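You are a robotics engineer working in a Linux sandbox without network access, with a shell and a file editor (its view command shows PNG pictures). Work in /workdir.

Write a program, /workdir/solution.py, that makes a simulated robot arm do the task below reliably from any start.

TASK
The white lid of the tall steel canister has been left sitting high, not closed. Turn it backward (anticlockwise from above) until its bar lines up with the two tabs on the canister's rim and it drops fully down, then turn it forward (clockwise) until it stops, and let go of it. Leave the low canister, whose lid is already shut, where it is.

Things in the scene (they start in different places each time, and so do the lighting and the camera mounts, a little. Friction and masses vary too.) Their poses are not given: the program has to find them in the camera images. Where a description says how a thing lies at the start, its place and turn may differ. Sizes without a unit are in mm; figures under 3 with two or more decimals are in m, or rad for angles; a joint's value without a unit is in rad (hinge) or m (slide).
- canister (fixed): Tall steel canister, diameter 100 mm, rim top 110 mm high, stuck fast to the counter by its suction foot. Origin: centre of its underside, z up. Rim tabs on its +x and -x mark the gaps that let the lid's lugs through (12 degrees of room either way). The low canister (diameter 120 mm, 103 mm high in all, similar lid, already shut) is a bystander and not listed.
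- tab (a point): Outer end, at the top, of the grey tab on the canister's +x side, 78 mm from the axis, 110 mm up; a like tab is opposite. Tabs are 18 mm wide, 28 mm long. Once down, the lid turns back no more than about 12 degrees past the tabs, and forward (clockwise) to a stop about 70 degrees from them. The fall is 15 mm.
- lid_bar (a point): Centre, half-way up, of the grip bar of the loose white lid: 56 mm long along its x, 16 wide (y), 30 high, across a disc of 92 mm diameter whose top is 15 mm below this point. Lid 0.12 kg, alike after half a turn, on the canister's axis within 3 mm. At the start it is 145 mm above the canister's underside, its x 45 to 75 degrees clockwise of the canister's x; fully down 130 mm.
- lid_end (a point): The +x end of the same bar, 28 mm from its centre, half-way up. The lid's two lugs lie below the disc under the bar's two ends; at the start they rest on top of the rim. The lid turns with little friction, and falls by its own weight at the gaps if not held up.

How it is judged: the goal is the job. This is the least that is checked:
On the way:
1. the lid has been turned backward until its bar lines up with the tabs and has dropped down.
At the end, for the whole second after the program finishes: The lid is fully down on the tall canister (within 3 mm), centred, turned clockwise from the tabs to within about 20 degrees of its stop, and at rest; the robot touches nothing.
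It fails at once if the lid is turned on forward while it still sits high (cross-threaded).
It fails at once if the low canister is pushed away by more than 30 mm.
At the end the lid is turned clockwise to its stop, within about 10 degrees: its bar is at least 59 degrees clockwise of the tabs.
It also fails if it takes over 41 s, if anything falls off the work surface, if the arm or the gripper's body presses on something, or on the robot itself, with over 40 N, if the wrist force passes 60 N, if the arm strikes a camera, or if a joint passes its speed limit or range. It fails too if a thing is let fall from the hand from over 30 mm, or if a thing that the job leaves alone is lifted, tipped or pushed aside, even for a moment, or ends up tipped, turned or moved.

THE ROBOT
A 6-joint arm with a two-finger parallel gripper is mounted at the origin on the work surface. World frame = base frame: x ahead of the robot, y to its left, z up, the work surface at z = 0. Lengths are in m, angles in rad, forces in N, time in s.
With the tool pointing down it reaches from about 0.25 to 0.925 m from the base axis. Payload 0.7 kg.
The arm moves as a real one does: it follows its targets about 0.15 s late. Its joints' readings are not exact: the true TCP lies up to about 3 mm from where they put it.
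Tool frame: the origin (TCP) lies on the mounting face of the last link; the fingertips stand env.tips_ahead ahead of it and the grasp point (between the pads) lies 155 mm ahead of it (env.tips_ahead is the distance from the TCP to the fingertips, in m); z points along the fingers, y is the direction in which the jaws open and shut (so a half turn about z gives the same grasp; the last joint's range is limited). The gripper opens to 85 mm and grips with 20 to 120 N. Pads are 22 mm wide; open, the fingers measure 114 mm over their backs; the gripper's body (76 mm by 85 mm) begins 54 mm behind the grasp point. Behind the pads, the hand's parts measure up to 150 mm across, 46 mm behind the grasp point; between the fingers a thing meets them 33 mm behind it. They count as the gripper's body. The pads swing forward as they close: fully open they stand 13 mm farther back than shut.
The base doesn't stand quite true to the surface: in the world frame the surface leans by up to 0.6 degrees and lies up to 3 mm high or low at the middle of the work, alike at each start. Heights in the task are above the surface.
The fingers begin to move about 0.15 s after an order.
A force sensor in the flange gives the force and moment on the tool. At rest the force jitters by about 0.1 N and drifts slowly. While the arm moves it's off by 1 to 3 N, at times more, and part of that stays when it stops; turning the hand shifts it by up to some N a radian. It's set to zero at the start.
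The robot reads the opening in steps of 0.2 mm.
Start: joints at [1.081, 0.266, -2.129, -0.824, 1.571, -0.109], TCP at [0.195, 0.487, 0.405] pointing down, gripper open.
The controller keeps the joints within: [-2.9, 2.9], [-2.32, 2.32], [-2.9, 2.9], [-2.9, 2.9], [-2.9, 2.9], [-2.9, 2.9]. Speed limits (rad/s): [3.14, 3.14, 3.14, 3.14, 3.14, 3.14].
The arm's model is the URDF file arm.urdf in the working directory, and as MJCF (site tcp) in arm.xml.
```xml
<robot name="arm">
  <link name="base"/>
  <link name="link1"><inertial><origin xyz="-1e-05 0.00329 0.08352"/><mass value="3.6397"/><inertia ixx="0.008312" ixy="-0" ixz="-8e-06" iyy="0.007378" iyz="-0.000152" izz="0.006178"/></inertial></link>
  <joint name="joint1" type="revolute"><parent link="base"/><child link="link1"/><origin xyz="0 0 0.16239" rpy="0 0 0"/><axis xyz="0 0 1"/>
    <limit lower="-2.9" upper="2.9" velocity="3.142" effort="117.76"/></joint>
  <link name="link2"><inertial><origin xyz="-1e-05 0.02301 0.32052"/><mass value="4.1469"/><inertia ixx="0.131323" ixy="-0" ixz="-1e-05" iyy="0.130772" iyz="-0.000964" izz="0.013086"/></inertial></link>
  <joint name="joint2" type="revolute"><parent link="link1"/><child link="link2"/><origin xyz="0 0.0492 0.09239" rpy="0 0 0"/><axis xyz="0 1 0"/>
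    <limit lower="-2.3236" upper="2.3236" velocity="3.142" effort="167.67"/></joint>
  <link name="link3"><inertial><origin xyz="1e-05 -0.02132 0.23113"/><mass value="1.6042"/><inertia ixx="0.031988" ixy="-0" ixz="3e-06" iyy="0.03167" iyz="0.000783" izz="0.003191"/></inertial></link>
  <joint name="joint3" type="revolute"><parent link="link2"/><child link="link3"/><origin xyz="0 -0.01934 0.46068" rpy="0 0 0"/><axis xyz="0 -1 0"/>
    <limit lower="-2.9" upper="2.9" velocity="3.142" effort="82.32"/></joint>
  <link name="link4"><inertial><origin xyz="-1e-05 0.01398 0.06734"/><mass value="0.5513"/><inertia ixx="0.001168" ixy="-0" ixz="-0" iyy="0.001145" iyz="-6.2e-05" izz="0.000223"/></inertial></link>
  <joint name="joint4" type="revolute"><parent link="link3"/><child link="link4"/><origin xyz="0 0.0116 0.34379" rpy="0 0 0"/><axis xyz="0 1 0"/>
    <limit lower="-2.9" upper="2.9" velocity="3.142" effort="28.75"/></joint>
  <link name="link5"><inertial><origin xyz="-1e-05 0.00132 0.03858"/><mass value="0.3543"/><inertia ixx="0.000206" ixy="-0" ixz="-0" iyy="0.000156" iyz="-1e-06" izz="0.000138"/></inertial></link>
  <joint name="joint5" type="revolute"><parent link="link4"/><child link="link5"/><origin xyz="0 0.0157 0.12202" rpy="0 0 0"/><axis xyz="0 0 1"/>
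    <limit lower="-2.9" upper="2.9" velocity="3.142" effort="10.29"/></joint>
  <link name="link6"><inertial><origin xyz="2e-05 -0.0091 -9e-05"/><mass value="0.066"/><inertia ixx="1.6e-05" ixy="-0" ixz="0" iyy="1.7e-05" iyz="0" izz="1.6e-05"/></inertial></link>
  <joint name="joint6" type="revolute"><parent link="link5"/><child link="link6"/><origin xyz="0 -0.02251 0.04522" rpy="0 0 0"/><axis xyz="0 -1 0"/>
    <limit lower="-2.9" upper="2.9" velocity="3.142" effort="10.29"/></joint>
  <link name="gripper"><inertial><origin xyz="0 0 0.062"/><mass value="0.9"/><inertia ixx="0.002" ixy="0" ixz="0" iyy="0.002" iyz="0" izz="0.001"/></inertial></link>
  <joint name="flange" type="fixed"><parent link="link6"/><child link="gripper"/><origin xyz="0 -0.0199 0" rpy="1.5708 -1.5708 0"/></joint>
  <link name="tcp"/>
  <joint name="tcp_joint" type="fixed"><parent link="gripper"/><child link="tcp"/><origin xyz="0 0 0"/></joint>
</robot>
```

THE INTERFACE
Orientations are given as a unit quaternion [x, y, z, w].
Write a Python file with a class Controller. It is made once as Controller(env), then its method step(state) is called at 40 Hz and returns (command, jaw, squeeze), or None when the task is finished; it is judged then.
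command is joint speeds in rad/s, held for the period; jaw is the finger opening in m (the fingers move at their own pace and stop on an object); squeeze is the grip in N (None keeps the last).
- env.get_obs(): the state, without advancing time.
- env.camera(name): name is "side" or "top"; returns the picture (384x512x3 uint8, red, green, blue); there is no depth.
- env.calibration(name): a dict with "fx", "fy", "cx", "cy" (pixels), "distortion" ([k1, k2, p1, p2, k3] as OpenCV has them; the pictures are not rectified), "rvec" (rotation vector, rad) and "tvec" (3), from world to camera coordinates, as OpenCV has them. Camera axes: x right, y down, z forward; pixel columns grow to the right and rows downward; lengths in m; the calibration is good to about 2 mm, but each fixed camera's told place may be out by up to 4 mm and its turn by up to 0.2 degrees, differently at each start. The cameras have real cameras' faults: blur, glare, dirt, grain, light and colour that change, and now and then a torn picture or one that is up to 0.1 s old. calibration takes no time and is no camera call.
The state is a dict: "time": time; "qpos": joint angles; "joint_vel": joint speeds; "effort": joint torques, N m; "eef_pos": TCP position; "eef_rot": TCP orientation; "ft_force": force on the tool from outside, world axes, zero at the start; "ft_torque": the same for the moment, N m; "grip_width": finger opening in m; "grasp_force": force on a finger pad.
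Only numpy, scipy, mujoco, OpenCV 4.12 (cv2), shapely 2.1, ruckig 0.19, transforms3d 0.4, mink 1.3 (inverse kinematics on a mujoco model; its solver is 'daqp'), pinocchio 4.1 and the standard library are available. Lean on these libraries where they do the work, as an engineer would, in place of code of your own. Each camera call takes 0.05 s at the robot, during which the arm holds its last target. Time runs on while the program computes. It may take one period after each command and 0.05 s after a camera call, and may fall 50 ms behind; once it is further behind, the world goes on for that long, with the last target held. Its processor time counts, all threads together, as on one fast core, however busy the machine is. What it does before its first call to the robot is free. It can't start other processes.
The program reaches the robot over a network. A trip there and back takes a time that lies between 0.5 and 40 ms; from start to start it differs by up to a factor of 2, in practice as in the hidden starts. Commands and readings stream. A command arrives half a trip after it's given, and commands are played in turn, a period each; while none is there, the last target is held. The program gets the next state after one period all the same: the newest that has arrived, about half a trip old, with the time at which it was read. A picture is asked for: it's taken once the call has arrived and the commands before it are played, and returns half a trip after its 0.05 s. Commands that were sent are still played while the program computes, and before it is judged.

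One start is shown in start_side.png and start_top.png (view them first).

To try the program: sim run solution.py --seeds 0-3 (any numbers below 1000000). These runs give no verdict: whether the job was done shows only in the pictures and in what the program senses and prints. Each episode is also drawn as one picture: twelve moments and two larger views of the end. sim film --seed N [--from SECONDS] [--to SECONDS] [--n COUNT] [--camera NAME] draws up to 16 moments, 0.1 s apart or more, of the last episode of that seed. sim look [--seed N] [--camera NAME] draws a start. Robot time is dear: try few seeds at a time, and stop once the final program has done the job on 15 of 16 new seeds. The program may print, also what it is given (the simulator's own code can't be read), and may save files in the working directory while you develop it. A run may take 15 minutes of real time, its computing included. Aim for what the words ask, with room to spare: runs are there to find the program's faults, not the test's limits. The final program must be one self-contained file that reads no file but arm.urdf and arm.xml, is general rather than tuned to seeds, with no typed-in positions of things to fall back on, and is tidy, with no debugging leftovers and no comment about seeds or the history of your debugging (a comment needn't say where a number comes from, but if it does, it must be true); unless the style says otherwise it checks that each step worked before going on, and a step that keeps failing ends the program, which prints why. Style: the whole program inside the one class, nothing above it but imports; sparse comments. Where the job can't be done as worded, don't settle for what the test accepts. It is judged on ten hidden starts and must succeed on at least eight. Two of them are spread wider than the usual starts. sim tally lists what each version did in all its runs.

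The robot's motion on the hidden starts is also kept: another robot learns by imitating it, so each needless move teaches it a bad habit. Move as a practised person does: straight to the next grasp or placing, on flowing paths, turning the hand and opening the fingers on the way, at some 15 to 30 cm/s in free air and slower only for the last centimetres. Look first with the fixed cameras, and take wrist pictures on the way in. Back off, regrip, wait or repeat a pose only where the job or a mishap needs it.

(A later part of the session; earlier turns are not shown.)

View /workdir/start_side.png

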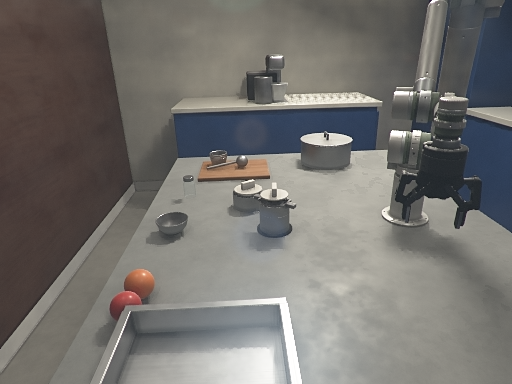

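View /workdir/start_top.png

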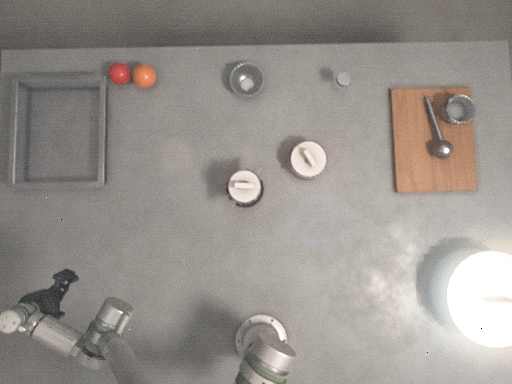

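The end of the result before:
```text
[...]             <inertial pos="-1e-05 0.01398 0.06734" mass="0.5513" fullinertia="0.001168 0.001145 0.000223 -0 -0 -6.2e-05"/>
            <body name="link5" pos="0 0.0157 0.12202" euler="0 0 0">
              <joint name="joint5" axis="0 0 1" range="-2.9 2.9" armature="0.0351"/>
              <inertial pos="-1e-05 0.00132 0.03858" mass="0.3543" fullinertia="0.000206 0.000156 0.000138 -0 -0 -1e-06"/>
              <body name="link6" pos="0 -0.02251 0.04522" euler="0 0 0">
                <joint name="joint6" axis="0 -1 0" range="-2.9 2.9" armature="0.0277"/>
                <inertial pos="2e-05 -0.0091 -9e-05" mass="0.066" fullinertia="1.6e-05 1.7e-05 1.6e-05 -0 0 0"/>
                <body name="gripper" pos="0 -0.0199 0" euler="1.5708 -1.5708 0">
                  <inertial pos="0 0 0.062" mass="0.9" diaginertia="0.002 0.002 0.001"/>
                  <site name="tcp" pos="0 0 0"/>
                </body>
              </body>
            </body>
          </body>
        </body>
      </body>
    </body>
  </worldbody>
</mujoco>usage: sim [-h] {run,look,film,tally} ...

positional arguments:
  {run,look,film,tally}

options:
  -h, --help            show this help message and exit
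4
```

```bash
cd /workdir; for c in run look film tally; do sim $c --help; done; ls pics; sim tally; python3 -c "
import cv2
for n,(x,y) in dict(top=(275,172),side=(262,205)).items():
    im=cv2.imread(f'start_{n}.png')
    c=im[y-50:y+50,x-70:x+70]
    cv2.imwrite(f'/tmp/{n}.png',cv2.resize(c,None,fx=8,fy=8,interpolation=cv2.INTER_CUBIC))
"
```

View /tmp/top.png

View /tmp/side.png

```text
usage: sim run [-h] [--seeds SEEDS] [--film] program

positional arguments:
  program

options:
  -h, --help     show this help message and exit
  --seeds SEEDS
  --film
usage: sim look [-h] [--seed SEED] [--camera CAMERA]

options:
  -h, --help       show this help message and exit
  --seed SEED
  --camera CAMERA
usage: sim film [-h] [--seed SEED] [--from START] [--to STOP] [--n N]
                [--camera CAMERA]

options:
  -h, --help       show this help message and exit
  --seed SEED
  --from START
  --to STOP
  --n N
  --camera CAMERA
usage: sim tally [-h] [program]

positional arguments:
  program

options:
  -h, --help  show this help message and exit
no runs yet
```

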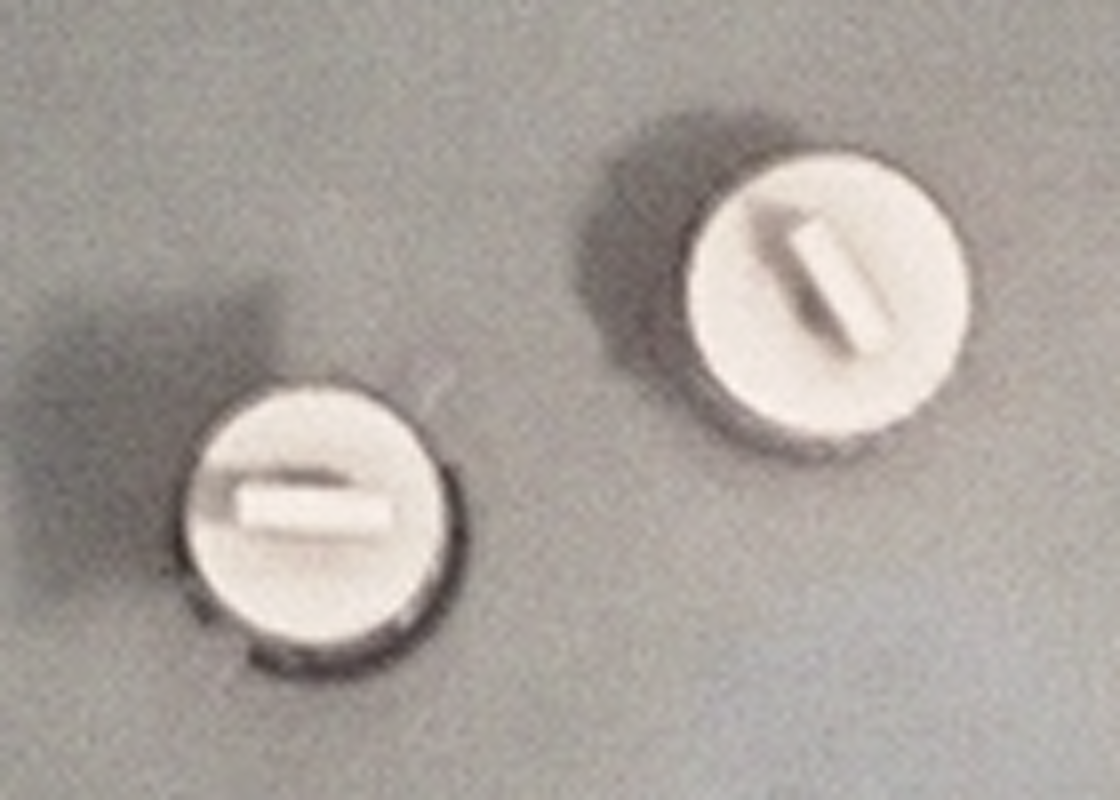

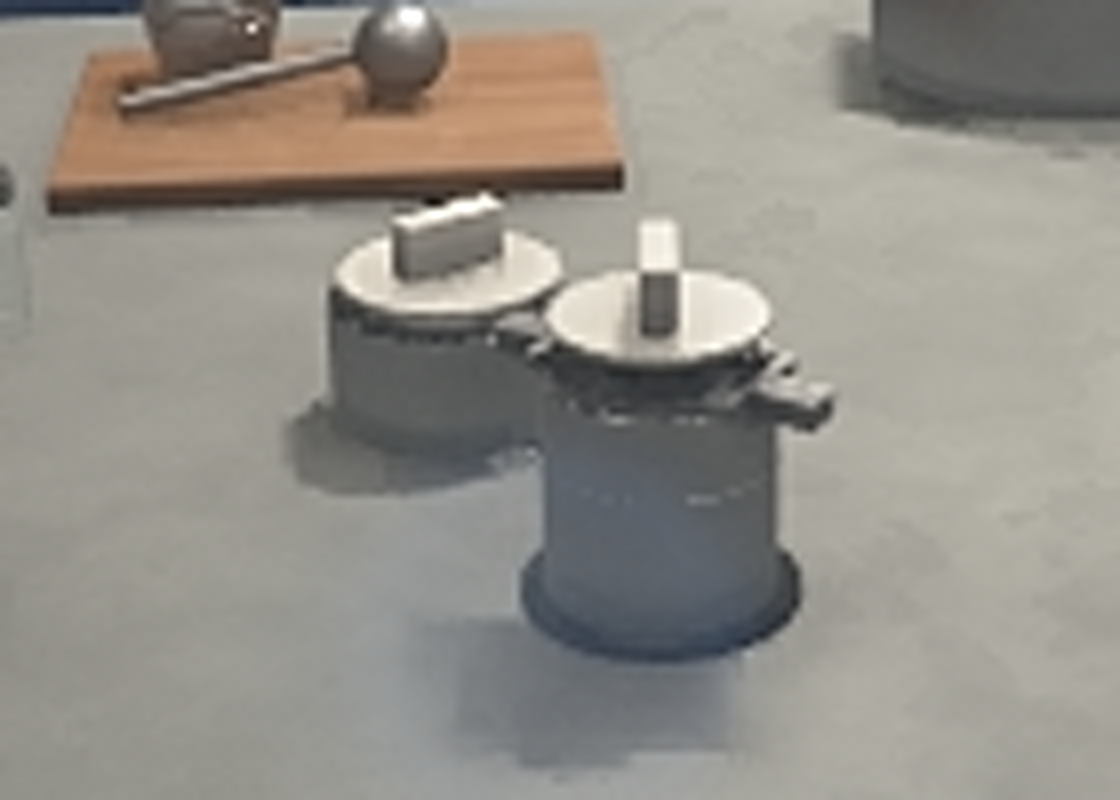

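```bash
cd /workdir; mkdir -p dev/data; cat > dev/probe.py <<'E'
import numpy as np, pickle, time
class Controller:
    def __init__(s, env):
        s.env=env
        d=dict(cal={n:env.calibration(n) for n in('top','side')},top=[],side=[],t=[])
        for i in range(3):
            for n in('top','side'):
                d[n].append(env.camera(n)); d['t'].append(env.get_obs()['time'])
        d['obs']=env.get_obs()
        name='%d'%(time.time()*1000)
        pickle.dump(d,open(f'dev/data/{name}.pkl','wb'))
        print(name,env.tips_ahead,d['t'],d['cal'],d['obs'],[a for a in dir(env) if a[0]!='_'])
    def step(s,st): return None
E
sim run dev/probe.py --seeds 0-1; ls dev/data pics
```

```text
seed 0: ran (1.71 s)
  peaks (forces smoothed over 0.04 s; joint_speed as a share of its limit): {'wrist_N': 0.01, 'joint_speed': 0.0}
  printed:
    1799213539735 0.1734 [0.0583, 0.125, 0.1917, 0.2583, 0.3333, 0.4] {'top': {'fx': 389.408, 'fy': 389.408, 'cx': 253.036, 'cy': 173.66, 'distortion': array([0., 0., 0., 0., 0.]), 'rvec': array([ 2.15360936, -2.16678411,  0.12263346]), 'tvec': array([0.01264857, 0.53423386, 1.18935507])}, 'side': {'fx': 345.69066666666663, 'fy': 345.25333333333333, 'cx': 259.22266666666667, 'cy': 191.72933333333333, 'distortion': array([-0.0562 ,  0.06441,  0.0006 ,  0.00081, -0.02084]), 'rvec': array([ 0.0177282 ,  2.6096541 , -1.70241476]), 'tvec': array([0.52617194, 0.09845117, 1.21546826])}} {'time': 0.4, 'qpos': array([ 1.08089437,  0.26620806, -2.12906928, -0.82313817,  1.57079627,
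           -0.1090982 ]), 'joint_vel': array([-4.70295800e-04,  7.36120898e-05, -1.46191057e-03,  8.26243715e-04,
           -3.66572834e-04, -2.03796790e-04]), 'effort': array([  0.06752055, -23.74486348,   9.20159389,  -2.41284294,
             0.05345695,   0.06352726]), 'eef_pos': array([0.19508521, 0.48731116, 0.40418911]), 'eef_rot': array([ 8.28150395e-01,  5.60505550e-01, -5.93692382e-04,  3.13580440e-04]), 'ft_force': array([0.10448447, 0.15849532, 0.10955137]), 'ft_torque': array([-2.82877165e-05, -2.61504390e-03,  7.32485167e-04]), 'grasp_force': 0.0, 'grip_width': 0.085466} ['MotionError', 'calibration', 'camera', 'get_obs', 'tips_ahead']
seed 1: ran (1.74 s)
  peaks (forces smoothed over 0.04 s; joint_speed as a share of its limit): {'wrist_N': 0.01, 'joint_speed': 0.0}
  printed:
    1799213539704 0.1734 [0.0667, 0.1417, 0.2167, 0.2833, 0.3583, 0.4333] {'top': {'fx': 389.408, 'fy': 389.408, 'cx': 253.036, 'cy': 173.66, 'distortion': array([0., 0., 0., 0., 0.]), 'rvec': array([ 2.13165128, -2.17594474,  0.12871633]), 'tvec': array([0.03282985, 0.53245597, 1.20873024])}, 'side': {'fx': 345.69066666666663, 'fy': 345.25333333333333, 'cx': 259.22266666666667, 'cy': 191.72933333333333, 'distortion': array([-0.0562 ,  0.06441,  0.0006 ,  0.00081, -0.02084]), 'rvec': array([ 0.07811214,  2.63455815, -1.70092234]), 'tvec': array([0.52473633, 0.07035072, 1.23709327])}} {'time': 0.4333, 'qpos': array([ 1.08089869,  0.26621115, -2.12906478, -0.82313954,  1.57079863,
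           -0.10910565]), 'joint_vel': array([ 7.36532972e-04,  3.83559699e-04, -1.40455868e-04,  3.54219227e-06,
           -3.02021369e-04, -2.08952011e-04]), 'effort': array([-1.29505385e-02, -2.39143519e+01,  9.18114834e+00, -2.52004187e+00,
           -7.35125215e-03, -3.23647351e-02]), 'eef_pos': array([0.19508388, 0.48731368, 0.40418954]), 'eef_rot': array([ 8.28147095e-01,  5.60510427e-01, -5.93012325e-04,  3.11883780e-04]), 'ft_force': array([-0.14253104,  0.00784439, -0.30418496]), 'ft_torque': array([ 0.01121263, -0.01116047, -0.00528565]), 'grasp_force': 0.0, 'grip_width': 0.085466} ['MotionError', 'calibration', 'camera', 'get_obs', 'tips_ahead']
2 run
dev/data:
1799213539704.pkl
1799213539735.pkl

pics:
```

```bash
cd /workdir; mv dev/data/1799213539735.pkl dev/data/s0.pkl; mv dev/data/1799213539704.pkl dev/data/s1.pkl
sed -i "s/print(name,env.*/print(name)/" dev/probe.py
sim run dev/probe.py --seeds 2-19 > /tmp/o.txt; python3 - <<'E'
import re,os
t=open('/tmp/o.txt').read()
for s,n in re.findall(r'seed (\d+):.*?printed:\s+(\d+)',t,re.S): os.rename(f'/workdir/dev/data/{n}.pkl',f'/workdir/dev/data/s{s}.pkl')
E
ls dev/data pics; tail -5 /tmp/o.txt
python3 - <<'E'
import pickle,cv2,numpy as np
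for n in('top','side'):
    ims=[pickle.load(open(f'/workdir/dev/data/s{i}.pkl','rb'))[n][0][:,:,::-1] for i in range(12)]
    cv2.imwrite(f'/tmp/{n}.png',np.vstack([np.hstack(ims[i*4:i*4+4]) for i in range(3)]))
E
```

View /tmp/top.png

View /tmp/side.png

```text
dev/data:
s0.pkl
s1.pkl
s10.pkl
s11.pkl
s12.pkl
s13.pkl
s14.pkl
s15.pkl
s16.pkl
s17.pkl
s18.pkl
s19.pkl
s2.pkl
s3.pkl
s4.pkl
s5.pkl
s6.pkl
s7.pkl
s8.pkl
s9.pkl

pics:
seed 19: ran (1.72 s)
  peaks (forces smoothed over 0.04 s; joint_speed as a share of its limit): {'wrist_N': 0.01, 'joint_speed': 0.0}
  printed:
    1799213566094
18 run
```

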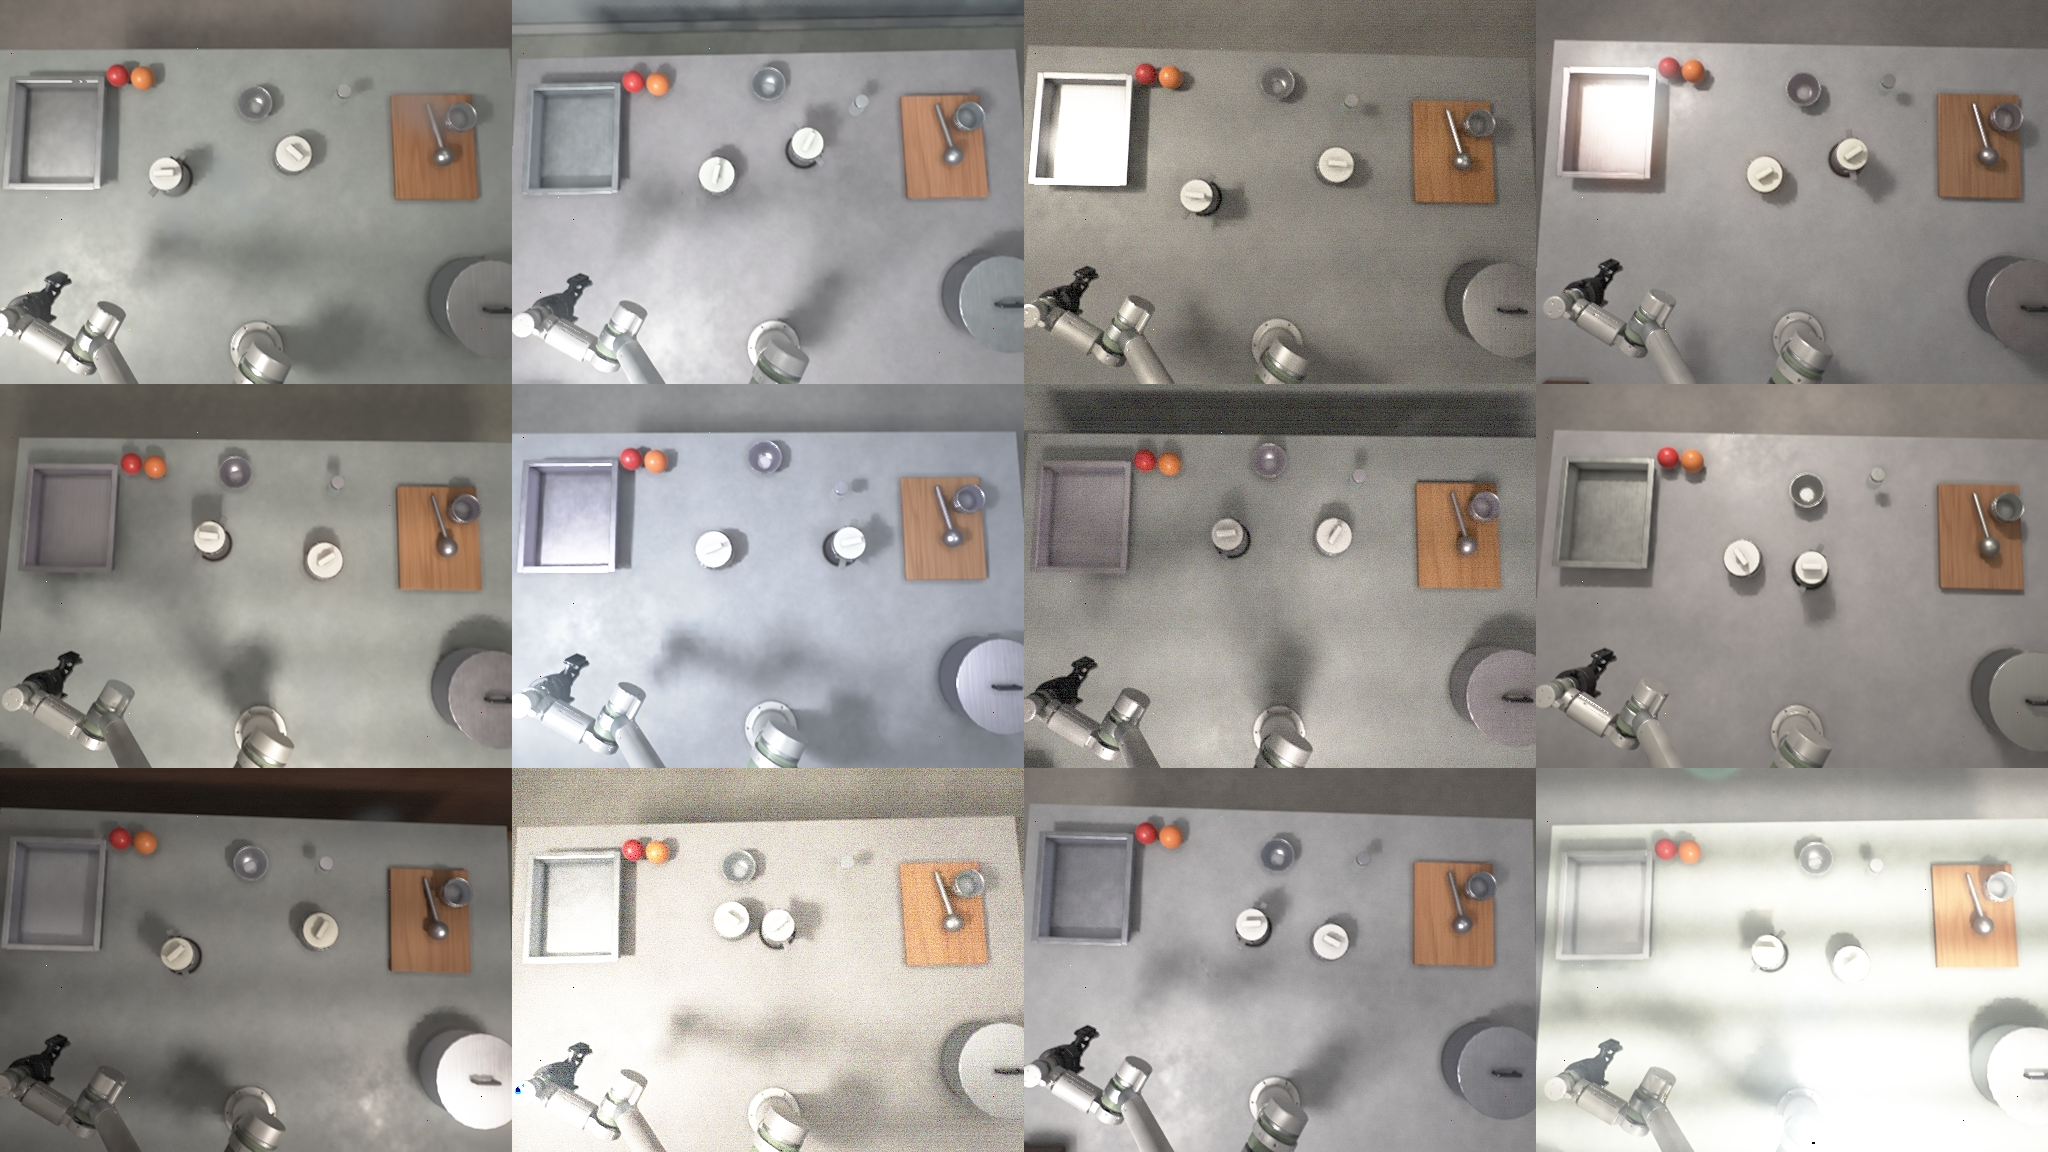

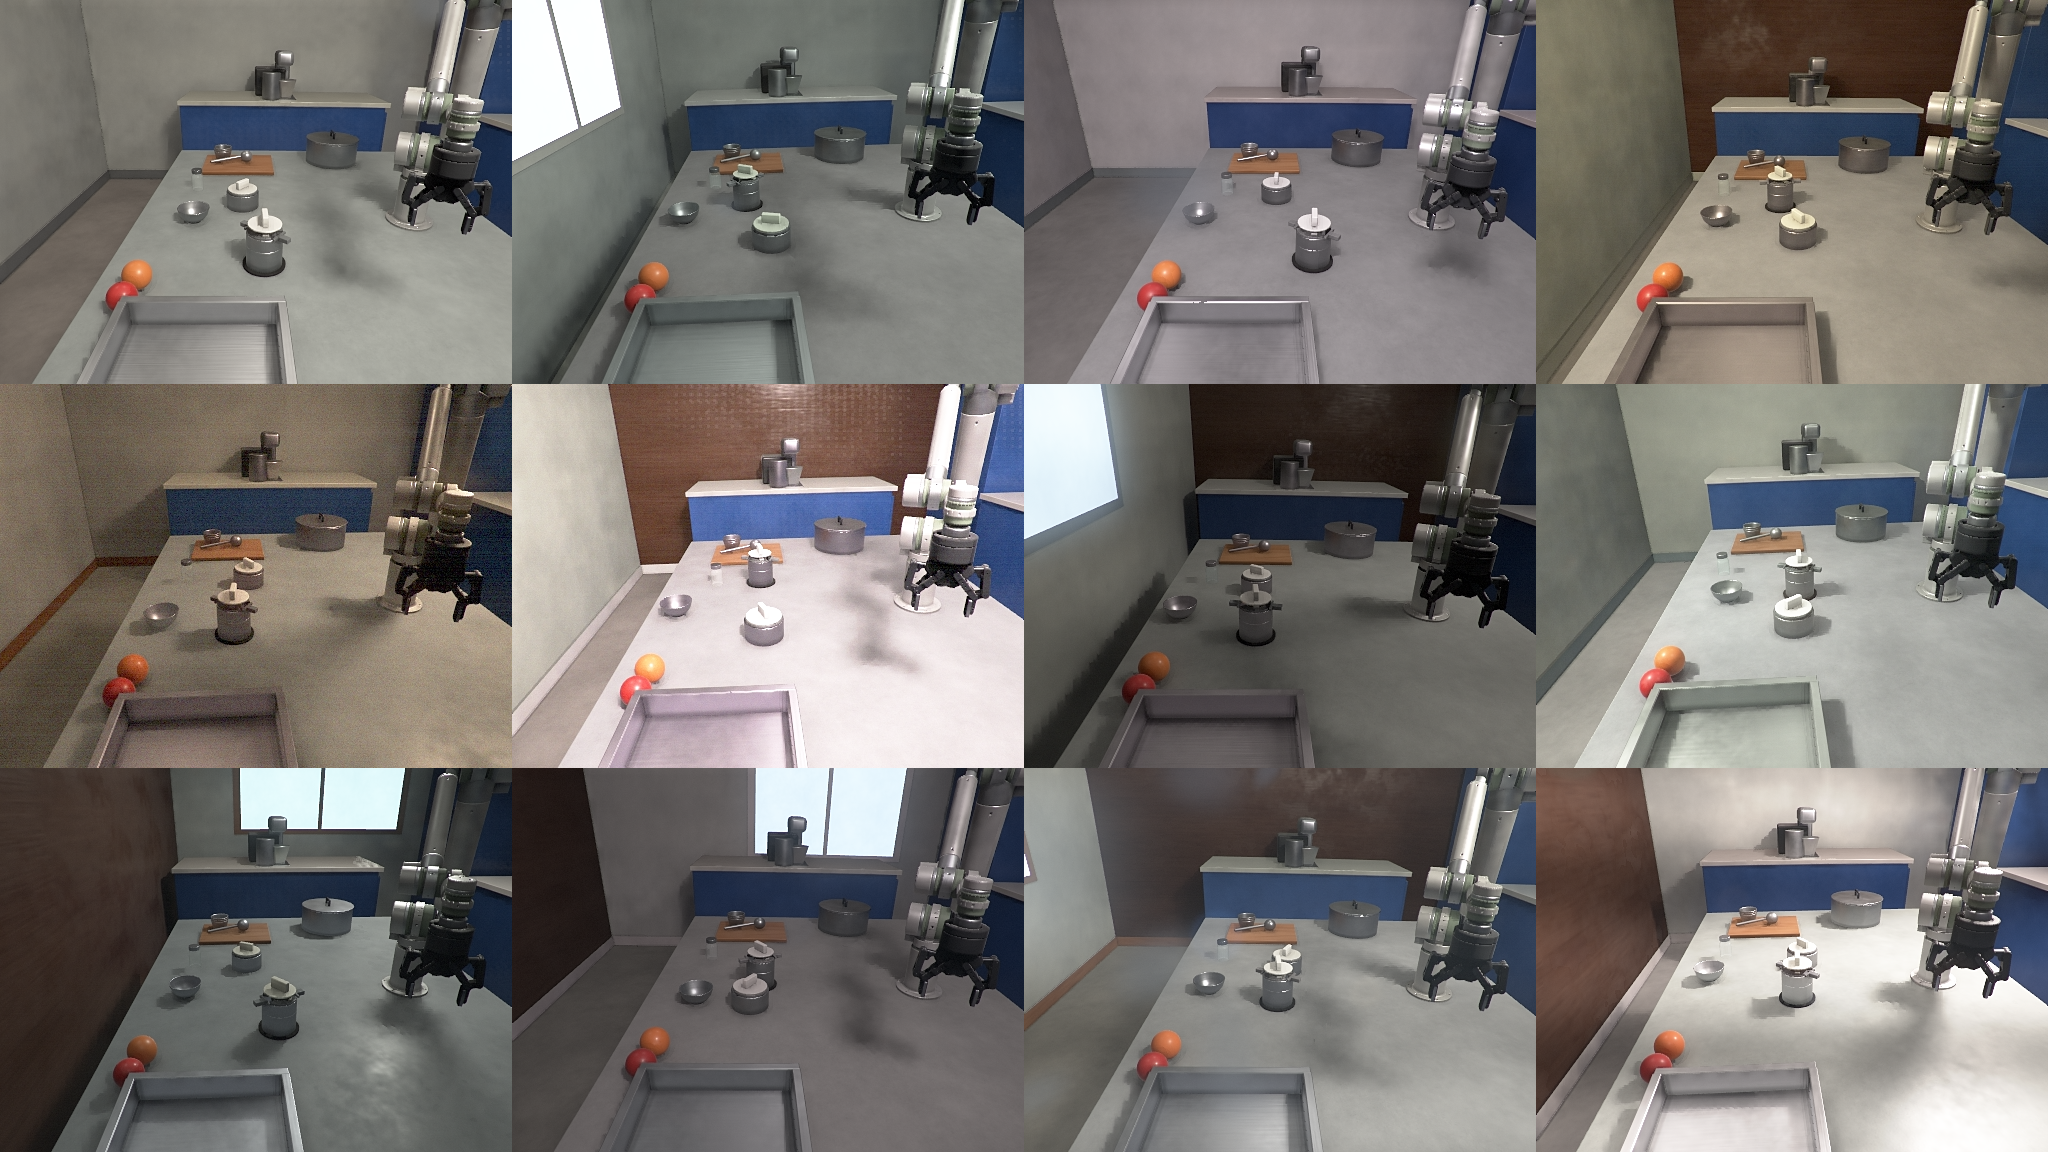

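```bash
cd /workdir; cat > dev/common.py <<'E'
import pickle,cv2,numpy as np
def load(i): return pickle.load(open(f'/workdir/dev/data/s{i}.pkl','rb'))
def proj(c,P):
    K=np.array([[c['fx'],0,c['cx']],[0,c['fy'],c['cy']],[0,0,1]])
    return cv2.projectPoints(np.asarray(P,float).reshape(-1,3),c['rvec'],c['tvec'],K,c['distortion'])[0].reshape(-1,2)
def back(c,uv,z):
    R=cv2.Rodrigues(c['rvec'])[0]; o=-R.T@c['tvec']; d=R.T@np.array([(uv[0]-c['cx'])/c['fx'],(uv[1]-c['cy'])/c['fy'],1]); return o+d*(z-o[2])/d[2]
E
cat > dev/v0.py <<'E'
from common import *
tiles=[];st=[]
for i in range(20):
    d=load(i); im=np.mean(d['top'],0).astype(np.float32); g=im.mean(2)
    k=np.zeros((49,49),np.float32); yy,xx=np.mgrid[-24:25,-24:25]; r=np.hypot(xx,yy)
    k[(r>11)&(r<16)]=1/((r>11)&(r<16)).sum(); k[(r>18)&(r<21)]=-1/((r>18)&(r<21)).sum()
    s=cv2.filter2D(g,-1,k); s[:100]=-9; s[240:]=-9; s[:,:130]=-9; s[:,380:]=-9
    row=[];P=[]
    for j in range(2):
        y,x=np.unravel_index(s.argmax(),s.shape); cv2.circle(s,(int(x),int(y)),25,-9,-1)
        c=im[y-32:y+32,x-32:x+32]; lo,hi=np.percentile(c,[1,99.8]); c=np.clip((c-lo)/(hi-lo),0,1)*255
        row.append(cv2.resize(c,None,fx=4,fy=4,interpolation=cv2.INTER_CUBIC)); P.append(back(d['cal']['top'],(x,y),.12))
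    t=np.hstack(row)[:,:,::-1].copy(); cv2.putText(t,str(i),(2,20),0,.7,(0,0,255),2); tiles.append(t)
    row=[]
    im=np.mean(d['side'],0).astype(np.float32)
    for p in P:
        x,y=proj(d['cal']['side'],[p[0],p[1],.09])[0].astype(int)
        c=im[y-32:y+32,x-32:x+32]; lo,hi=np.percentile(c,[1,99.8]); c=np.clip((c-lo)/(hi-lo),0,1)*255
        row.append(cv2.resize(c,None,fx=4,fy=4,interpolation=cv2.INTER_CUBIC))
    t=np.hstack(row)[:,:,::-1].copy(); cv2.putText(t,str(i),(2,20),0,.7,(0,0,255),2); st.append(t)
    print(i,np.round(P,3).tolist(),[round(x.mean()) for x in d['top']],[round(x.mean()) for x in d['side']],[np.round(-cv2.Rodrigues(c['rvec'])[0].T@c['tvec'],2) for c in d['cal'].values()])
for n,T in(('top',tiles),('side',st)): cv2.imwrite(f'/tmp/{n}.png',np.vstack([np.hstack(T[i*4:i*4+4]) for i in range(5)]))
E
cd dev; python3 v0.py
```

View /tmp/top.png

View /tmp/side.png

```text
0 [[0.584, -0.108, 0.12], [0.527, 0.265, 0.12]] [141, 141, 141] [122, 122, 122] [array([0.39, 0.01, 1.24]), array([0.56, 1.06, 0.57])]
1 [[0.521, 0.164, 0.12], [0.612, -0.106, 0.12]] [157, 157, 157] [114, 114, 114] [array([0.38, 0.02, 1.27]), array([0.56, 1.07, 0.59])]
2 [[0.555, -0.165, 0.12], [0.459, 0.248, 0.12]] [129, 132, 132] [120, 120, 120] [array([0.39, 0.03, 1.27]), array([0.56, 1.08, 0.61])]
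3 [[0.502, 0.107, 0.12], [0.568, -0.15, 0.12]] [137, 137, 137] [103, 103, 103] [array([0.4 , 0.02, 1.27]), array([0.54, 1.08, 0.57])]
4 [[0.522, -0.183, 0.12], [0.588, 0.161, 0.12]] [133, 133, 133] [97, 97, 98] [array([0.38, 0.  , 1.27]), array([0.58, 1.05, 0.6 ])]
5 [[0.554, -0.236, 0.12], [0.541, 0.163, 0.12]] [177, 177, 177] [172, 172, 172] [array([0.39, 0.03, 1.26]), array([0.54, 1.07, 0.59])]
6 [[0.594, -0.157, 0.12], [0.596, 0.156, 0.12]] [132, 132, 131] [80, 79, 78] [array([0.41, 0.  , 1.26]), array([0.56, 1.06, 0.58])]
7 [[0.493, -0.032, 0.12], [0.514, 0.171, 0.12]] [139, 138, 138] [142, 142, 142] [array([0.38, 0.01, 1.25]), array([0.54, 1.05, 0.59])]
8 [[0.561, -0.193, 0.12], [0.48, 0.225, 0.12]] [105, 105, 105] [83, 83, 83] [array([0.41, 0.03, 1.26]), array([0.58, 1.06, 0.61])]
9 [[0.576, -0.021, 0.12], [0.598, 0.113, 0.12]] [203, 203, 203] [88, 88, 88] [array([0.39, 0.01, 1.27]), array([0.57, 1.08, 0.6 ])]
10 [[0.508, -0.152, 0.12], [0.553, 0.085, 0.12]] [148, 148, 148] [113, 112, 108] [array([0.41, 0.01, 1.28]), array([0.58, 1.08, 0.61])]
11 [[0.494, 0.096, 0.12], [0.457, -0.15, 0.12]] [217, 217, 218] [149, 149, 147] [array([0.38, 0.01, 1.28]), array([0.57, 1.06, 0.61])]
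12 [[0.468, 0.164, 0.12], [0.601, -0.208, 0.12]] [155, 155, 155] [112, 108, 109] [array([0.4 , 0.02, 1.26]), array([0.54, 1.08, 0.6 ])]
13 [[0.53, -0.006, 0.12], [0.583, 0.22, 0.12]] [134, 134, 134] [98, 98, 98] [array([0.41, 0.01, 1.27]), array([0.55, 1.07, 0.6 ])]
14 [[0.598, 0.165, 0.12], [0.593, -0.268, 0.12]] [149, 150, 150] [119, 119, 119] [array([0.41, 0.01, 1.26]), array([0.55, 1.06, 0.59])]
15 [[0.621, 0.256, 0.12], [0.515, -0.164, 0.12]] [137, 137, 137] [88, 88, 89] [array([0.38, 0.02, 1.27]), array([0.55, 1.07, 0.6 ])]
16 [[0.555, 0.119, 0.12], [0.457, -0.232, 0.12]] [146, 146, 146] [117, 117, 117] [array([ 0.39, -0.01,  1.27]), array([0.58, 1.05, 0.58])]
17 [[0.496, -0.146, 0.12], [0.539, 0.227, 0.12]] [147, 147, 147] [119, 120, 120] [array([0.42, 0.03, 1.26]), array([0.56, 1.05, 0.57])]
18 [[0.539, 0.163, 0.12], [0.505, -0.182, 0.12]] [200, 200, 200] [173, 173, 173] [array([ 0.4 , -0.  ,  1.27]), array([0.55, 1.07, 0.6 ])]
19 [[0.539, 0.193, 0.12], [0.572, -0.13, 0.12]] [133, 133, 133] [116, 116, 116] [array([0.41, 0.01, 1.27]), array([0.56, 1.06, 0.6 ])]
[ WARN:0@0.553] global loadsave.cpp:1063 imwrite_ Unsupported depth image for selected encoder is fallbacked to CV_8U.
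```

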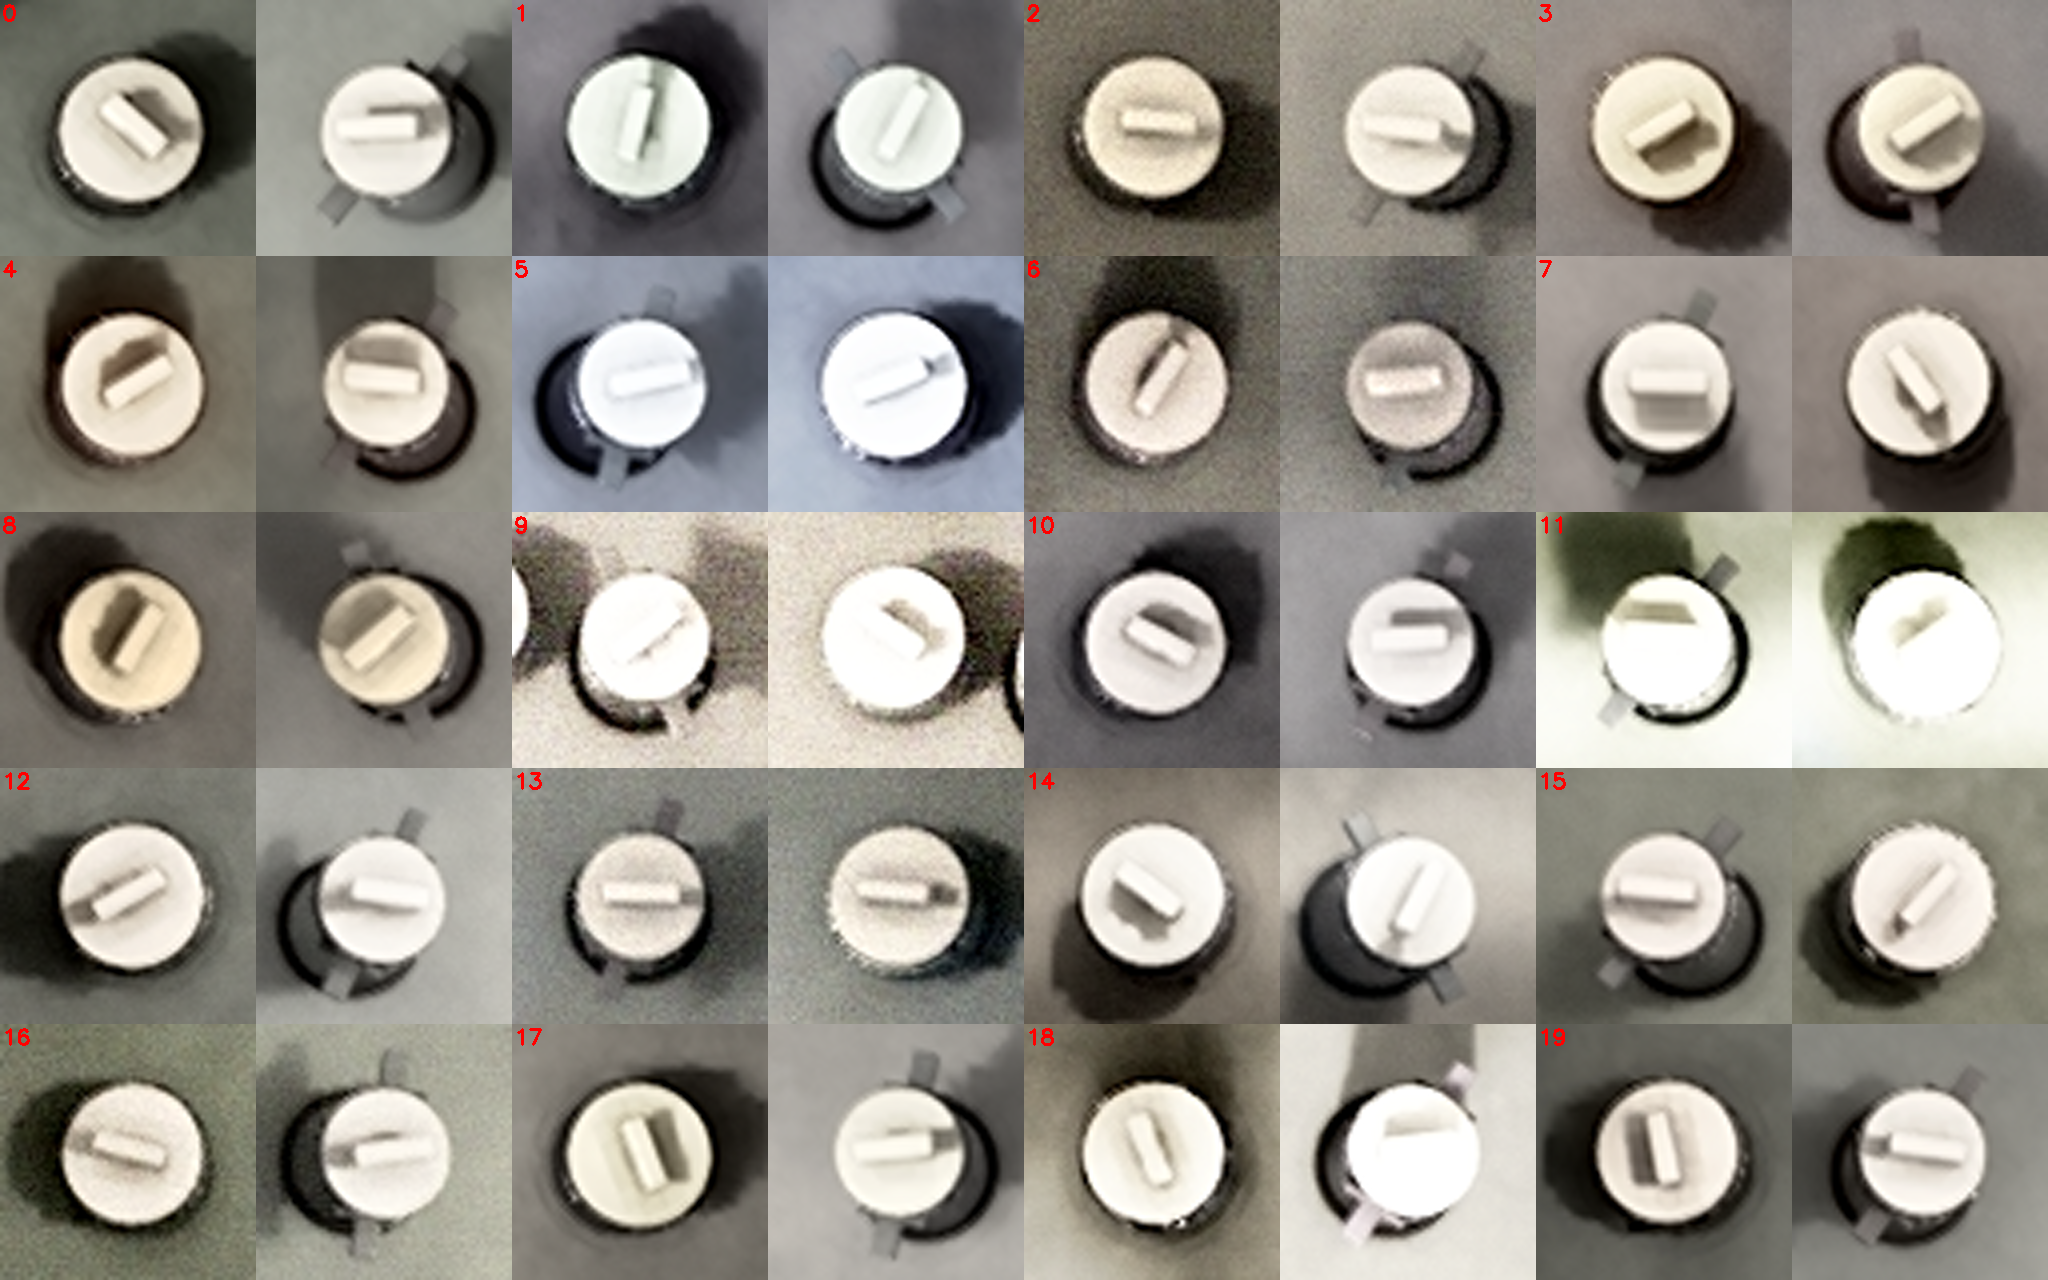

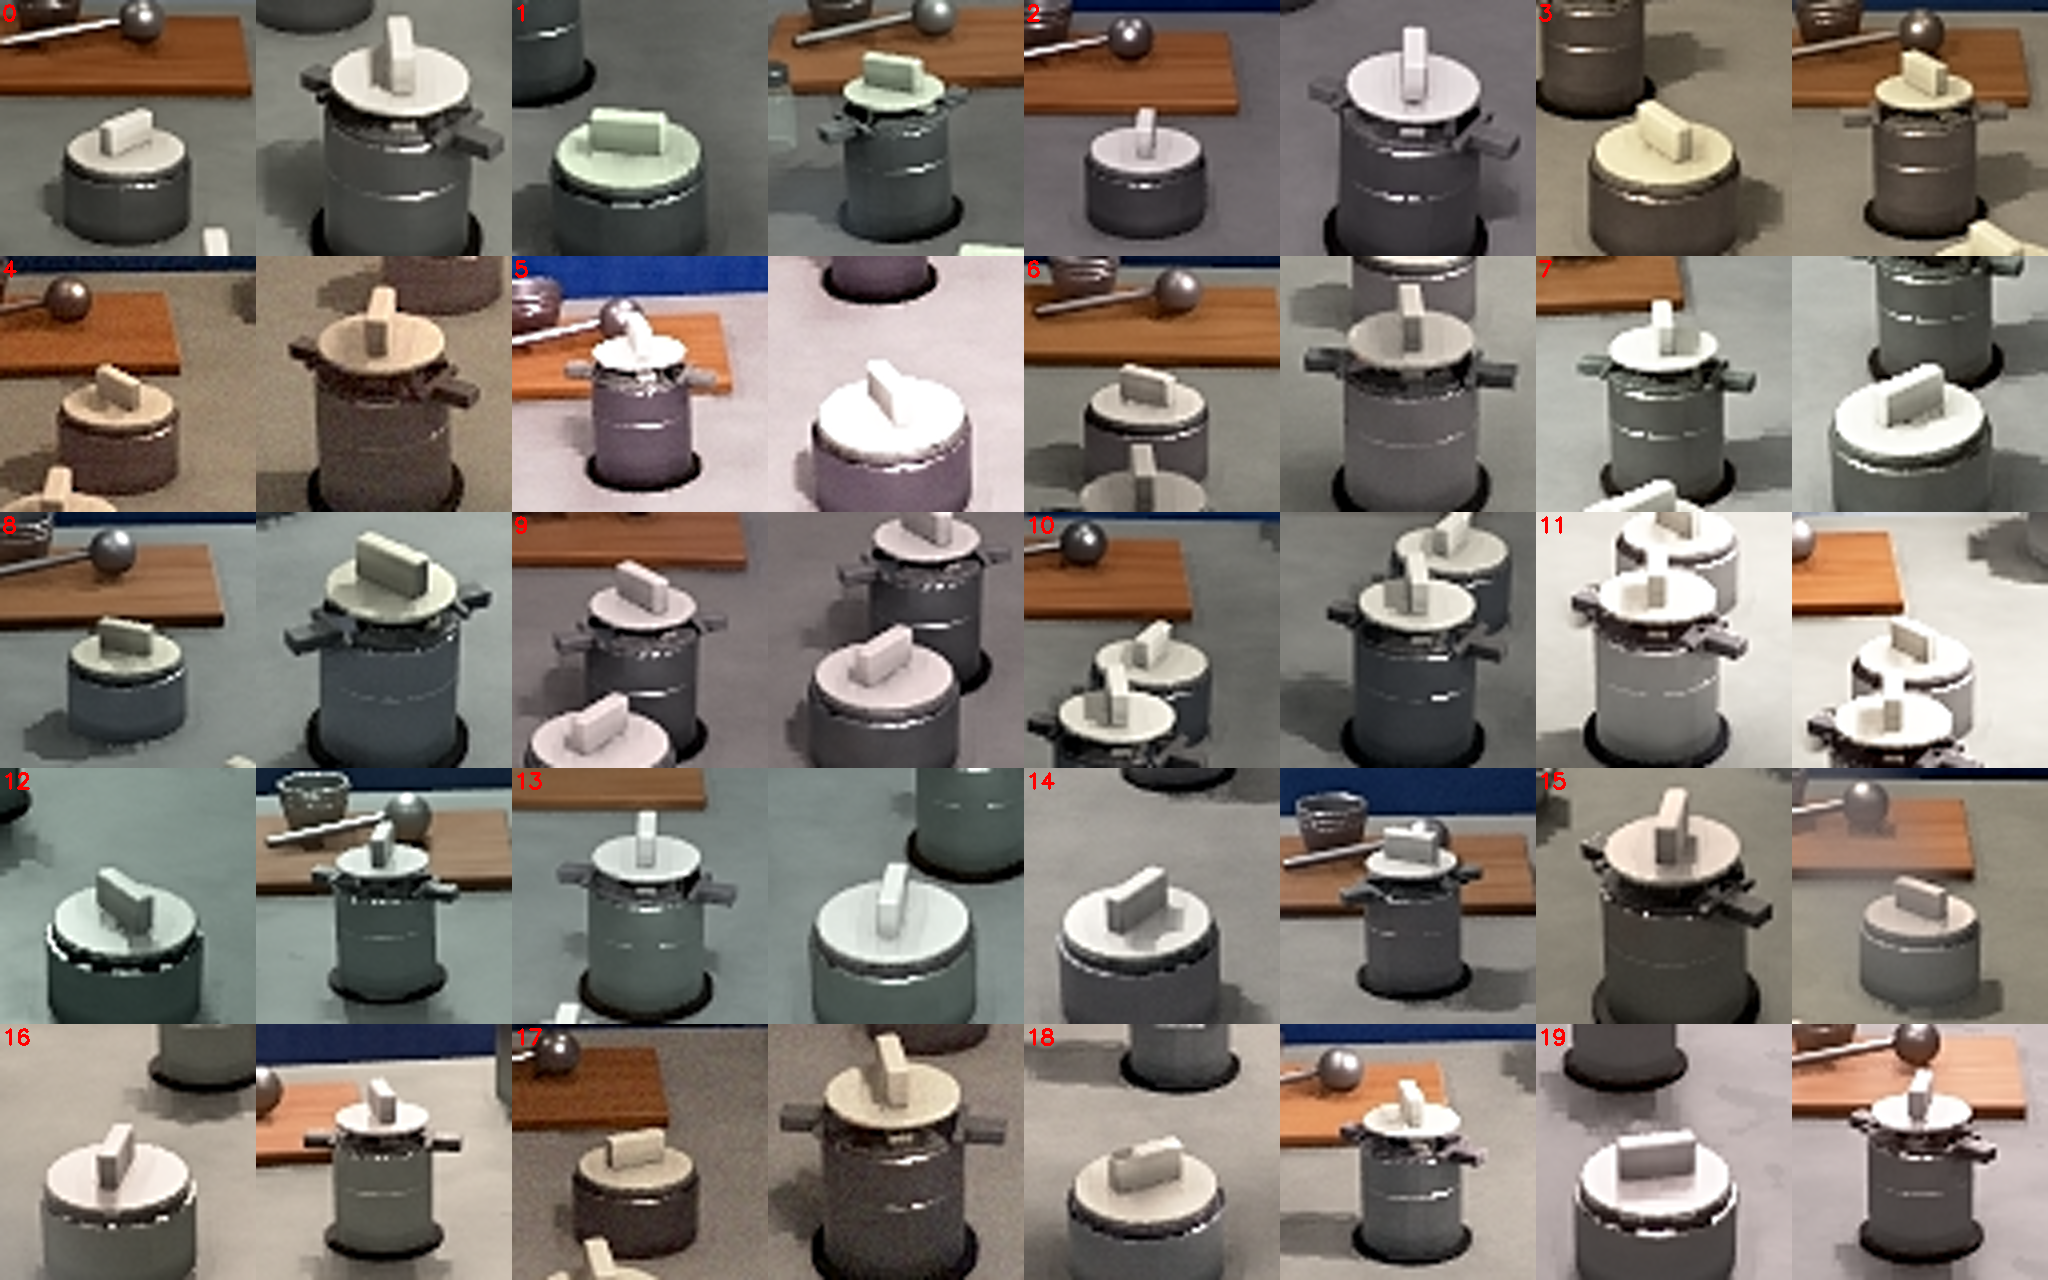

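```bash
cd /workdir/dev; cat > vis.py <<'E'
import cv2
import numpy as np
from scipy.ndimage import map_coordinates
class V:
    DISC_R, DISC_Z, FALL = 0.046, 0.130, 0.015
    BAR = (0.056, 0.016, 0.030)
    FOOT_R = 0.058
    def view(self, cal, frames):
        K = np.array([[cal["fx"], 0, cal["cx"]], [0, cal["fy"], cal["cy"]], [0, 0, 1]])
        R = cv2.Rodrigues(np.asarray(cal["rvec"], float))[0]
        t = np.asarray(cal["tvec"], float)
        img = sum(f.astype(np.float32) for f in frames) / len(frames)
        img = cv2.undistort(img, K, np.asarray(cal["distortion"], float))
        img = cv2.GaussianBlur(np.log(img + 20), (0, 0), 0.6)
        grad = np.dstack([cv2.Sobel(img, -1, 1, 0, scale=1 / 8), cv2.Sobel(img, -1, 0, 1, scale=1 / 8)])
        return dict(P=K @ np.c_[R, t], eye=-R.T @ t, grey=cv2.cvtColor(img, cv2.COLOR_RGB2GRAY), grad=grad)

    @staticmethod
    def project(view, pts):
        h = pts @ view["P"][:, :3].T + view["P"][:, 3]
        return h[..., :2] / h[..., 2:]

    def ring_map(self, view, z, radius, origin, cell, shape):
        """How well a bright disc at height z fits at each cell of a grid on the counter."""
        H = view["P"] @ np.array([[cell, 0, origin[0]], [0, cell, origin[1]], [0, 0, z], [0, 0, 1]])
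        flat = cv2.warpPerspective(view["grey"], H, shape, flags=cv2.INTER_LINEAR | cv2.WARP_INVERSE_MAP, borderMode=cv2.BORDER_REPLICATE)
        gx, gy = cv2.Sobel(flat, -1, 1, 0, scale=1 / 8), cv2.Sobel(flat, -1, 0, 1, scale=1 / 8)
        size = np.hypot(gx, gy) + 0.015
        n = int(radius / cell) + 3
        y, x = np.mgrid[-n:n + 1, -n:n + 1]
        r = np.hypot(x, y) + 1e-9
        w = np.exp(-0.5 * ((r - radius / cell) / 0.7) ** 2)
        w /= w.sum()
        return -cv2.filter2D(gx / size, -1, w * x / r) - cv2.filter2D(gy / size, -1, w * y / r)

    def coarse(self, top, side):
        origin, cell, shape = np.array([0.2, -0.6]), 0.003, (250, 400)
        grow = lambda m, nx, ny: cv2.dilate(m, np.ones((ny, nx), np.uint8))
        a = self.ring_map(top, self.DISC_Z, self.DISC_R, origin, cell, shape)
        b = grow(self.ring_map(side, self.DISC_Z, self.DISC_R, origin, cell, shape), 9, 17)
        c = grow(-self.ring_map(side, 0.002, self.FOOT_R, origin, cell, shape), 9, 17)
        d = grow(-self.ring_map(top, 0.002, self.FOOT_R, origin, cell, shape), 3, 3)
        s = np.clip(a,0,1)*np.clip(b,0,1)*np.clip(c+d,0,1)
        out=[]
        for k in range(2):
            j, i = np.unravel_index(s.argmax(), s.shape)
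            out.append((origin + cell * np.array([i, j]), s[j,i],a[j,i],b[j,i],c[j,i],d[j,i]))
            cv2.circle(s,(int(i),int(j)),20,0,-1)
        return out
E
cat > v1.py <<'E'
from common import *
from vis import V
import time
v=V()
for i in range(20):
    d=load(i); t=time.process_time()
    top,side=[v.view(d['cal'][n],d[n]) for n in('top','side')]
    o=v.coarse(top,side)
    print(i,[(np.round(x[0],3).tolist(),np.round(np.array(x[1:],float),2).tolist()) for x in o],round(time.process_time()-t,3))
E
python3 v1.py
```

```text
0 [([0.524, 0.261], [0.67, 0.86, 0.79, 0.5, 0.49]), ([0.56, 0.495], [0.05, 0.39, 0.22, 0.29, 0.29])] 0.167
1 [([0.611, -0.105], [0.53, 0.91, 0.64, 0.48, 0.43]), ([0.701, -0.438], [0.07, 0.38, 0.61, 0.23, 0.07])] 0.081
2 [([0.458, 0.246], [0.73, 0.9, 0.85, 0.49, 0.46]), ([0.557, -0.162], [0.09, 0.58, 0.2, 0.55, 0.21])] 0.073
3 [([0.569, -0.147], [0.59, 0.89, 0.76, 0.45, 0.43]), ([0.833, 0.453], [0.07, 0.23, 0.41, 0.35, 0.35])] 0.071
4 [([0.587, 0.159], [0.75, 0.91, 0.83, 0.57, 0.44]), ([0.524, -0.183], [0.11, 0.56, 0.28, 0.5, 0.23])] 0.072
5 [([0.554, -0.234], [0.64, 0.9, 0.77, 0.52, 0.4]), ([0.536, 0.159], [0.07, 0.45, 0.18, 0.57, 0.24])] 0.069
6 [([0.596, 0.156], [0.7, 0.9, 0.78, 0.54, 0.45]), ([0.695, -0.447], [0.12, 0.35, 0.7, 0.33, 0.14])] 0.07
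7 [([0.491, -0.03], [0.36, 0.9, 0.65, 0.28, 0.35]), ([0.818, 0.483], [0.05, 0.27, 0.3, 0.37, 0.26])] 0.07
8 [([0.482, 0.225], [0.47, 0.9, 0.53, 0.51, 0.48]), ([0.56, -0.192], [0.13, 0.61, 0.3, 0.49, 0.22])] 0.07
9 [([0.578, -0.024], [0.33, 0.82, 0.67, 0.31, 0.3]), ([0.677, -0.444], [0.05, 0.28, 0.59, 0.23, 0.11])] 0.07
10 [([0.548, 0.081], [0.69, 0.86, 0.83, 0.52, 0.45]), ([0.554, 0.495], [0.04, 0.33, 0.24, 0.35, 0.21])] 0.071
11 [([0.494, 0.096], [0.5, 0.7, 0.78, 0.58, 0.34]), ([0.704, -0.45], [0.07, 0.36, 0.64, 0.33, -0.04])] 0.07
12 [([0.596, -0.201], [0.65, 0.85, 0.77, 0.63, 0.5]), ([0.68, -0.447], [0.12, 0.32, 0.74, 0.37, 0.14])] 0.071
13 [([0.527, -0.006], [0.58, 0.89, 0.81, 0.48, 0.32]), ([0.692, -0.474], [0.05, 0.16, 0.68, 0.24, 0.19])] 0.07
14 [([0.59, -0.267], [0.56, 0.84, 0.67, 0.56, 0.47]), ([0.857, 0.396], [0.07, 0.33, 0.32, 0.46, 0.24])] 0.072
15 [([0.62, 0.255], [0.73, 0.9, 0.82, 0.55, 0.48]), ([0.512, -0.162], [0.12, 0.51, 0.33, 0.4, 0.32])] 0.07
16 [([0.458, -0.231], [0.58, 0.87, 0.66, 0.62, 0.42]), ([0.68, -0.453], [0.1, 0.3, 0.64, 0.4, 0.1])] 0.071
17 [([0.539, 0.225], [0.65, 0.88, 0.74, 0.55, 0.47]), ([0.548, 0.501], [0.06, 0.43, 0.24, 0.27, 0.28])] 0.071
18 [([0.506, -0.183], [0.54, 0.78, 0.72, 0.55, 0.4]), ([0.539, 0.159], [0.09, 0.45, 0.24, 0.57, 0.26])] 0.07
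19 [([0.572, -0.129], [0.62, 0.91, 0.68, 0.61, 0.41]), ([0.539, 0.189], [0.14, 0.62, 0.25, 0.62, 0.29])] 0.069
```

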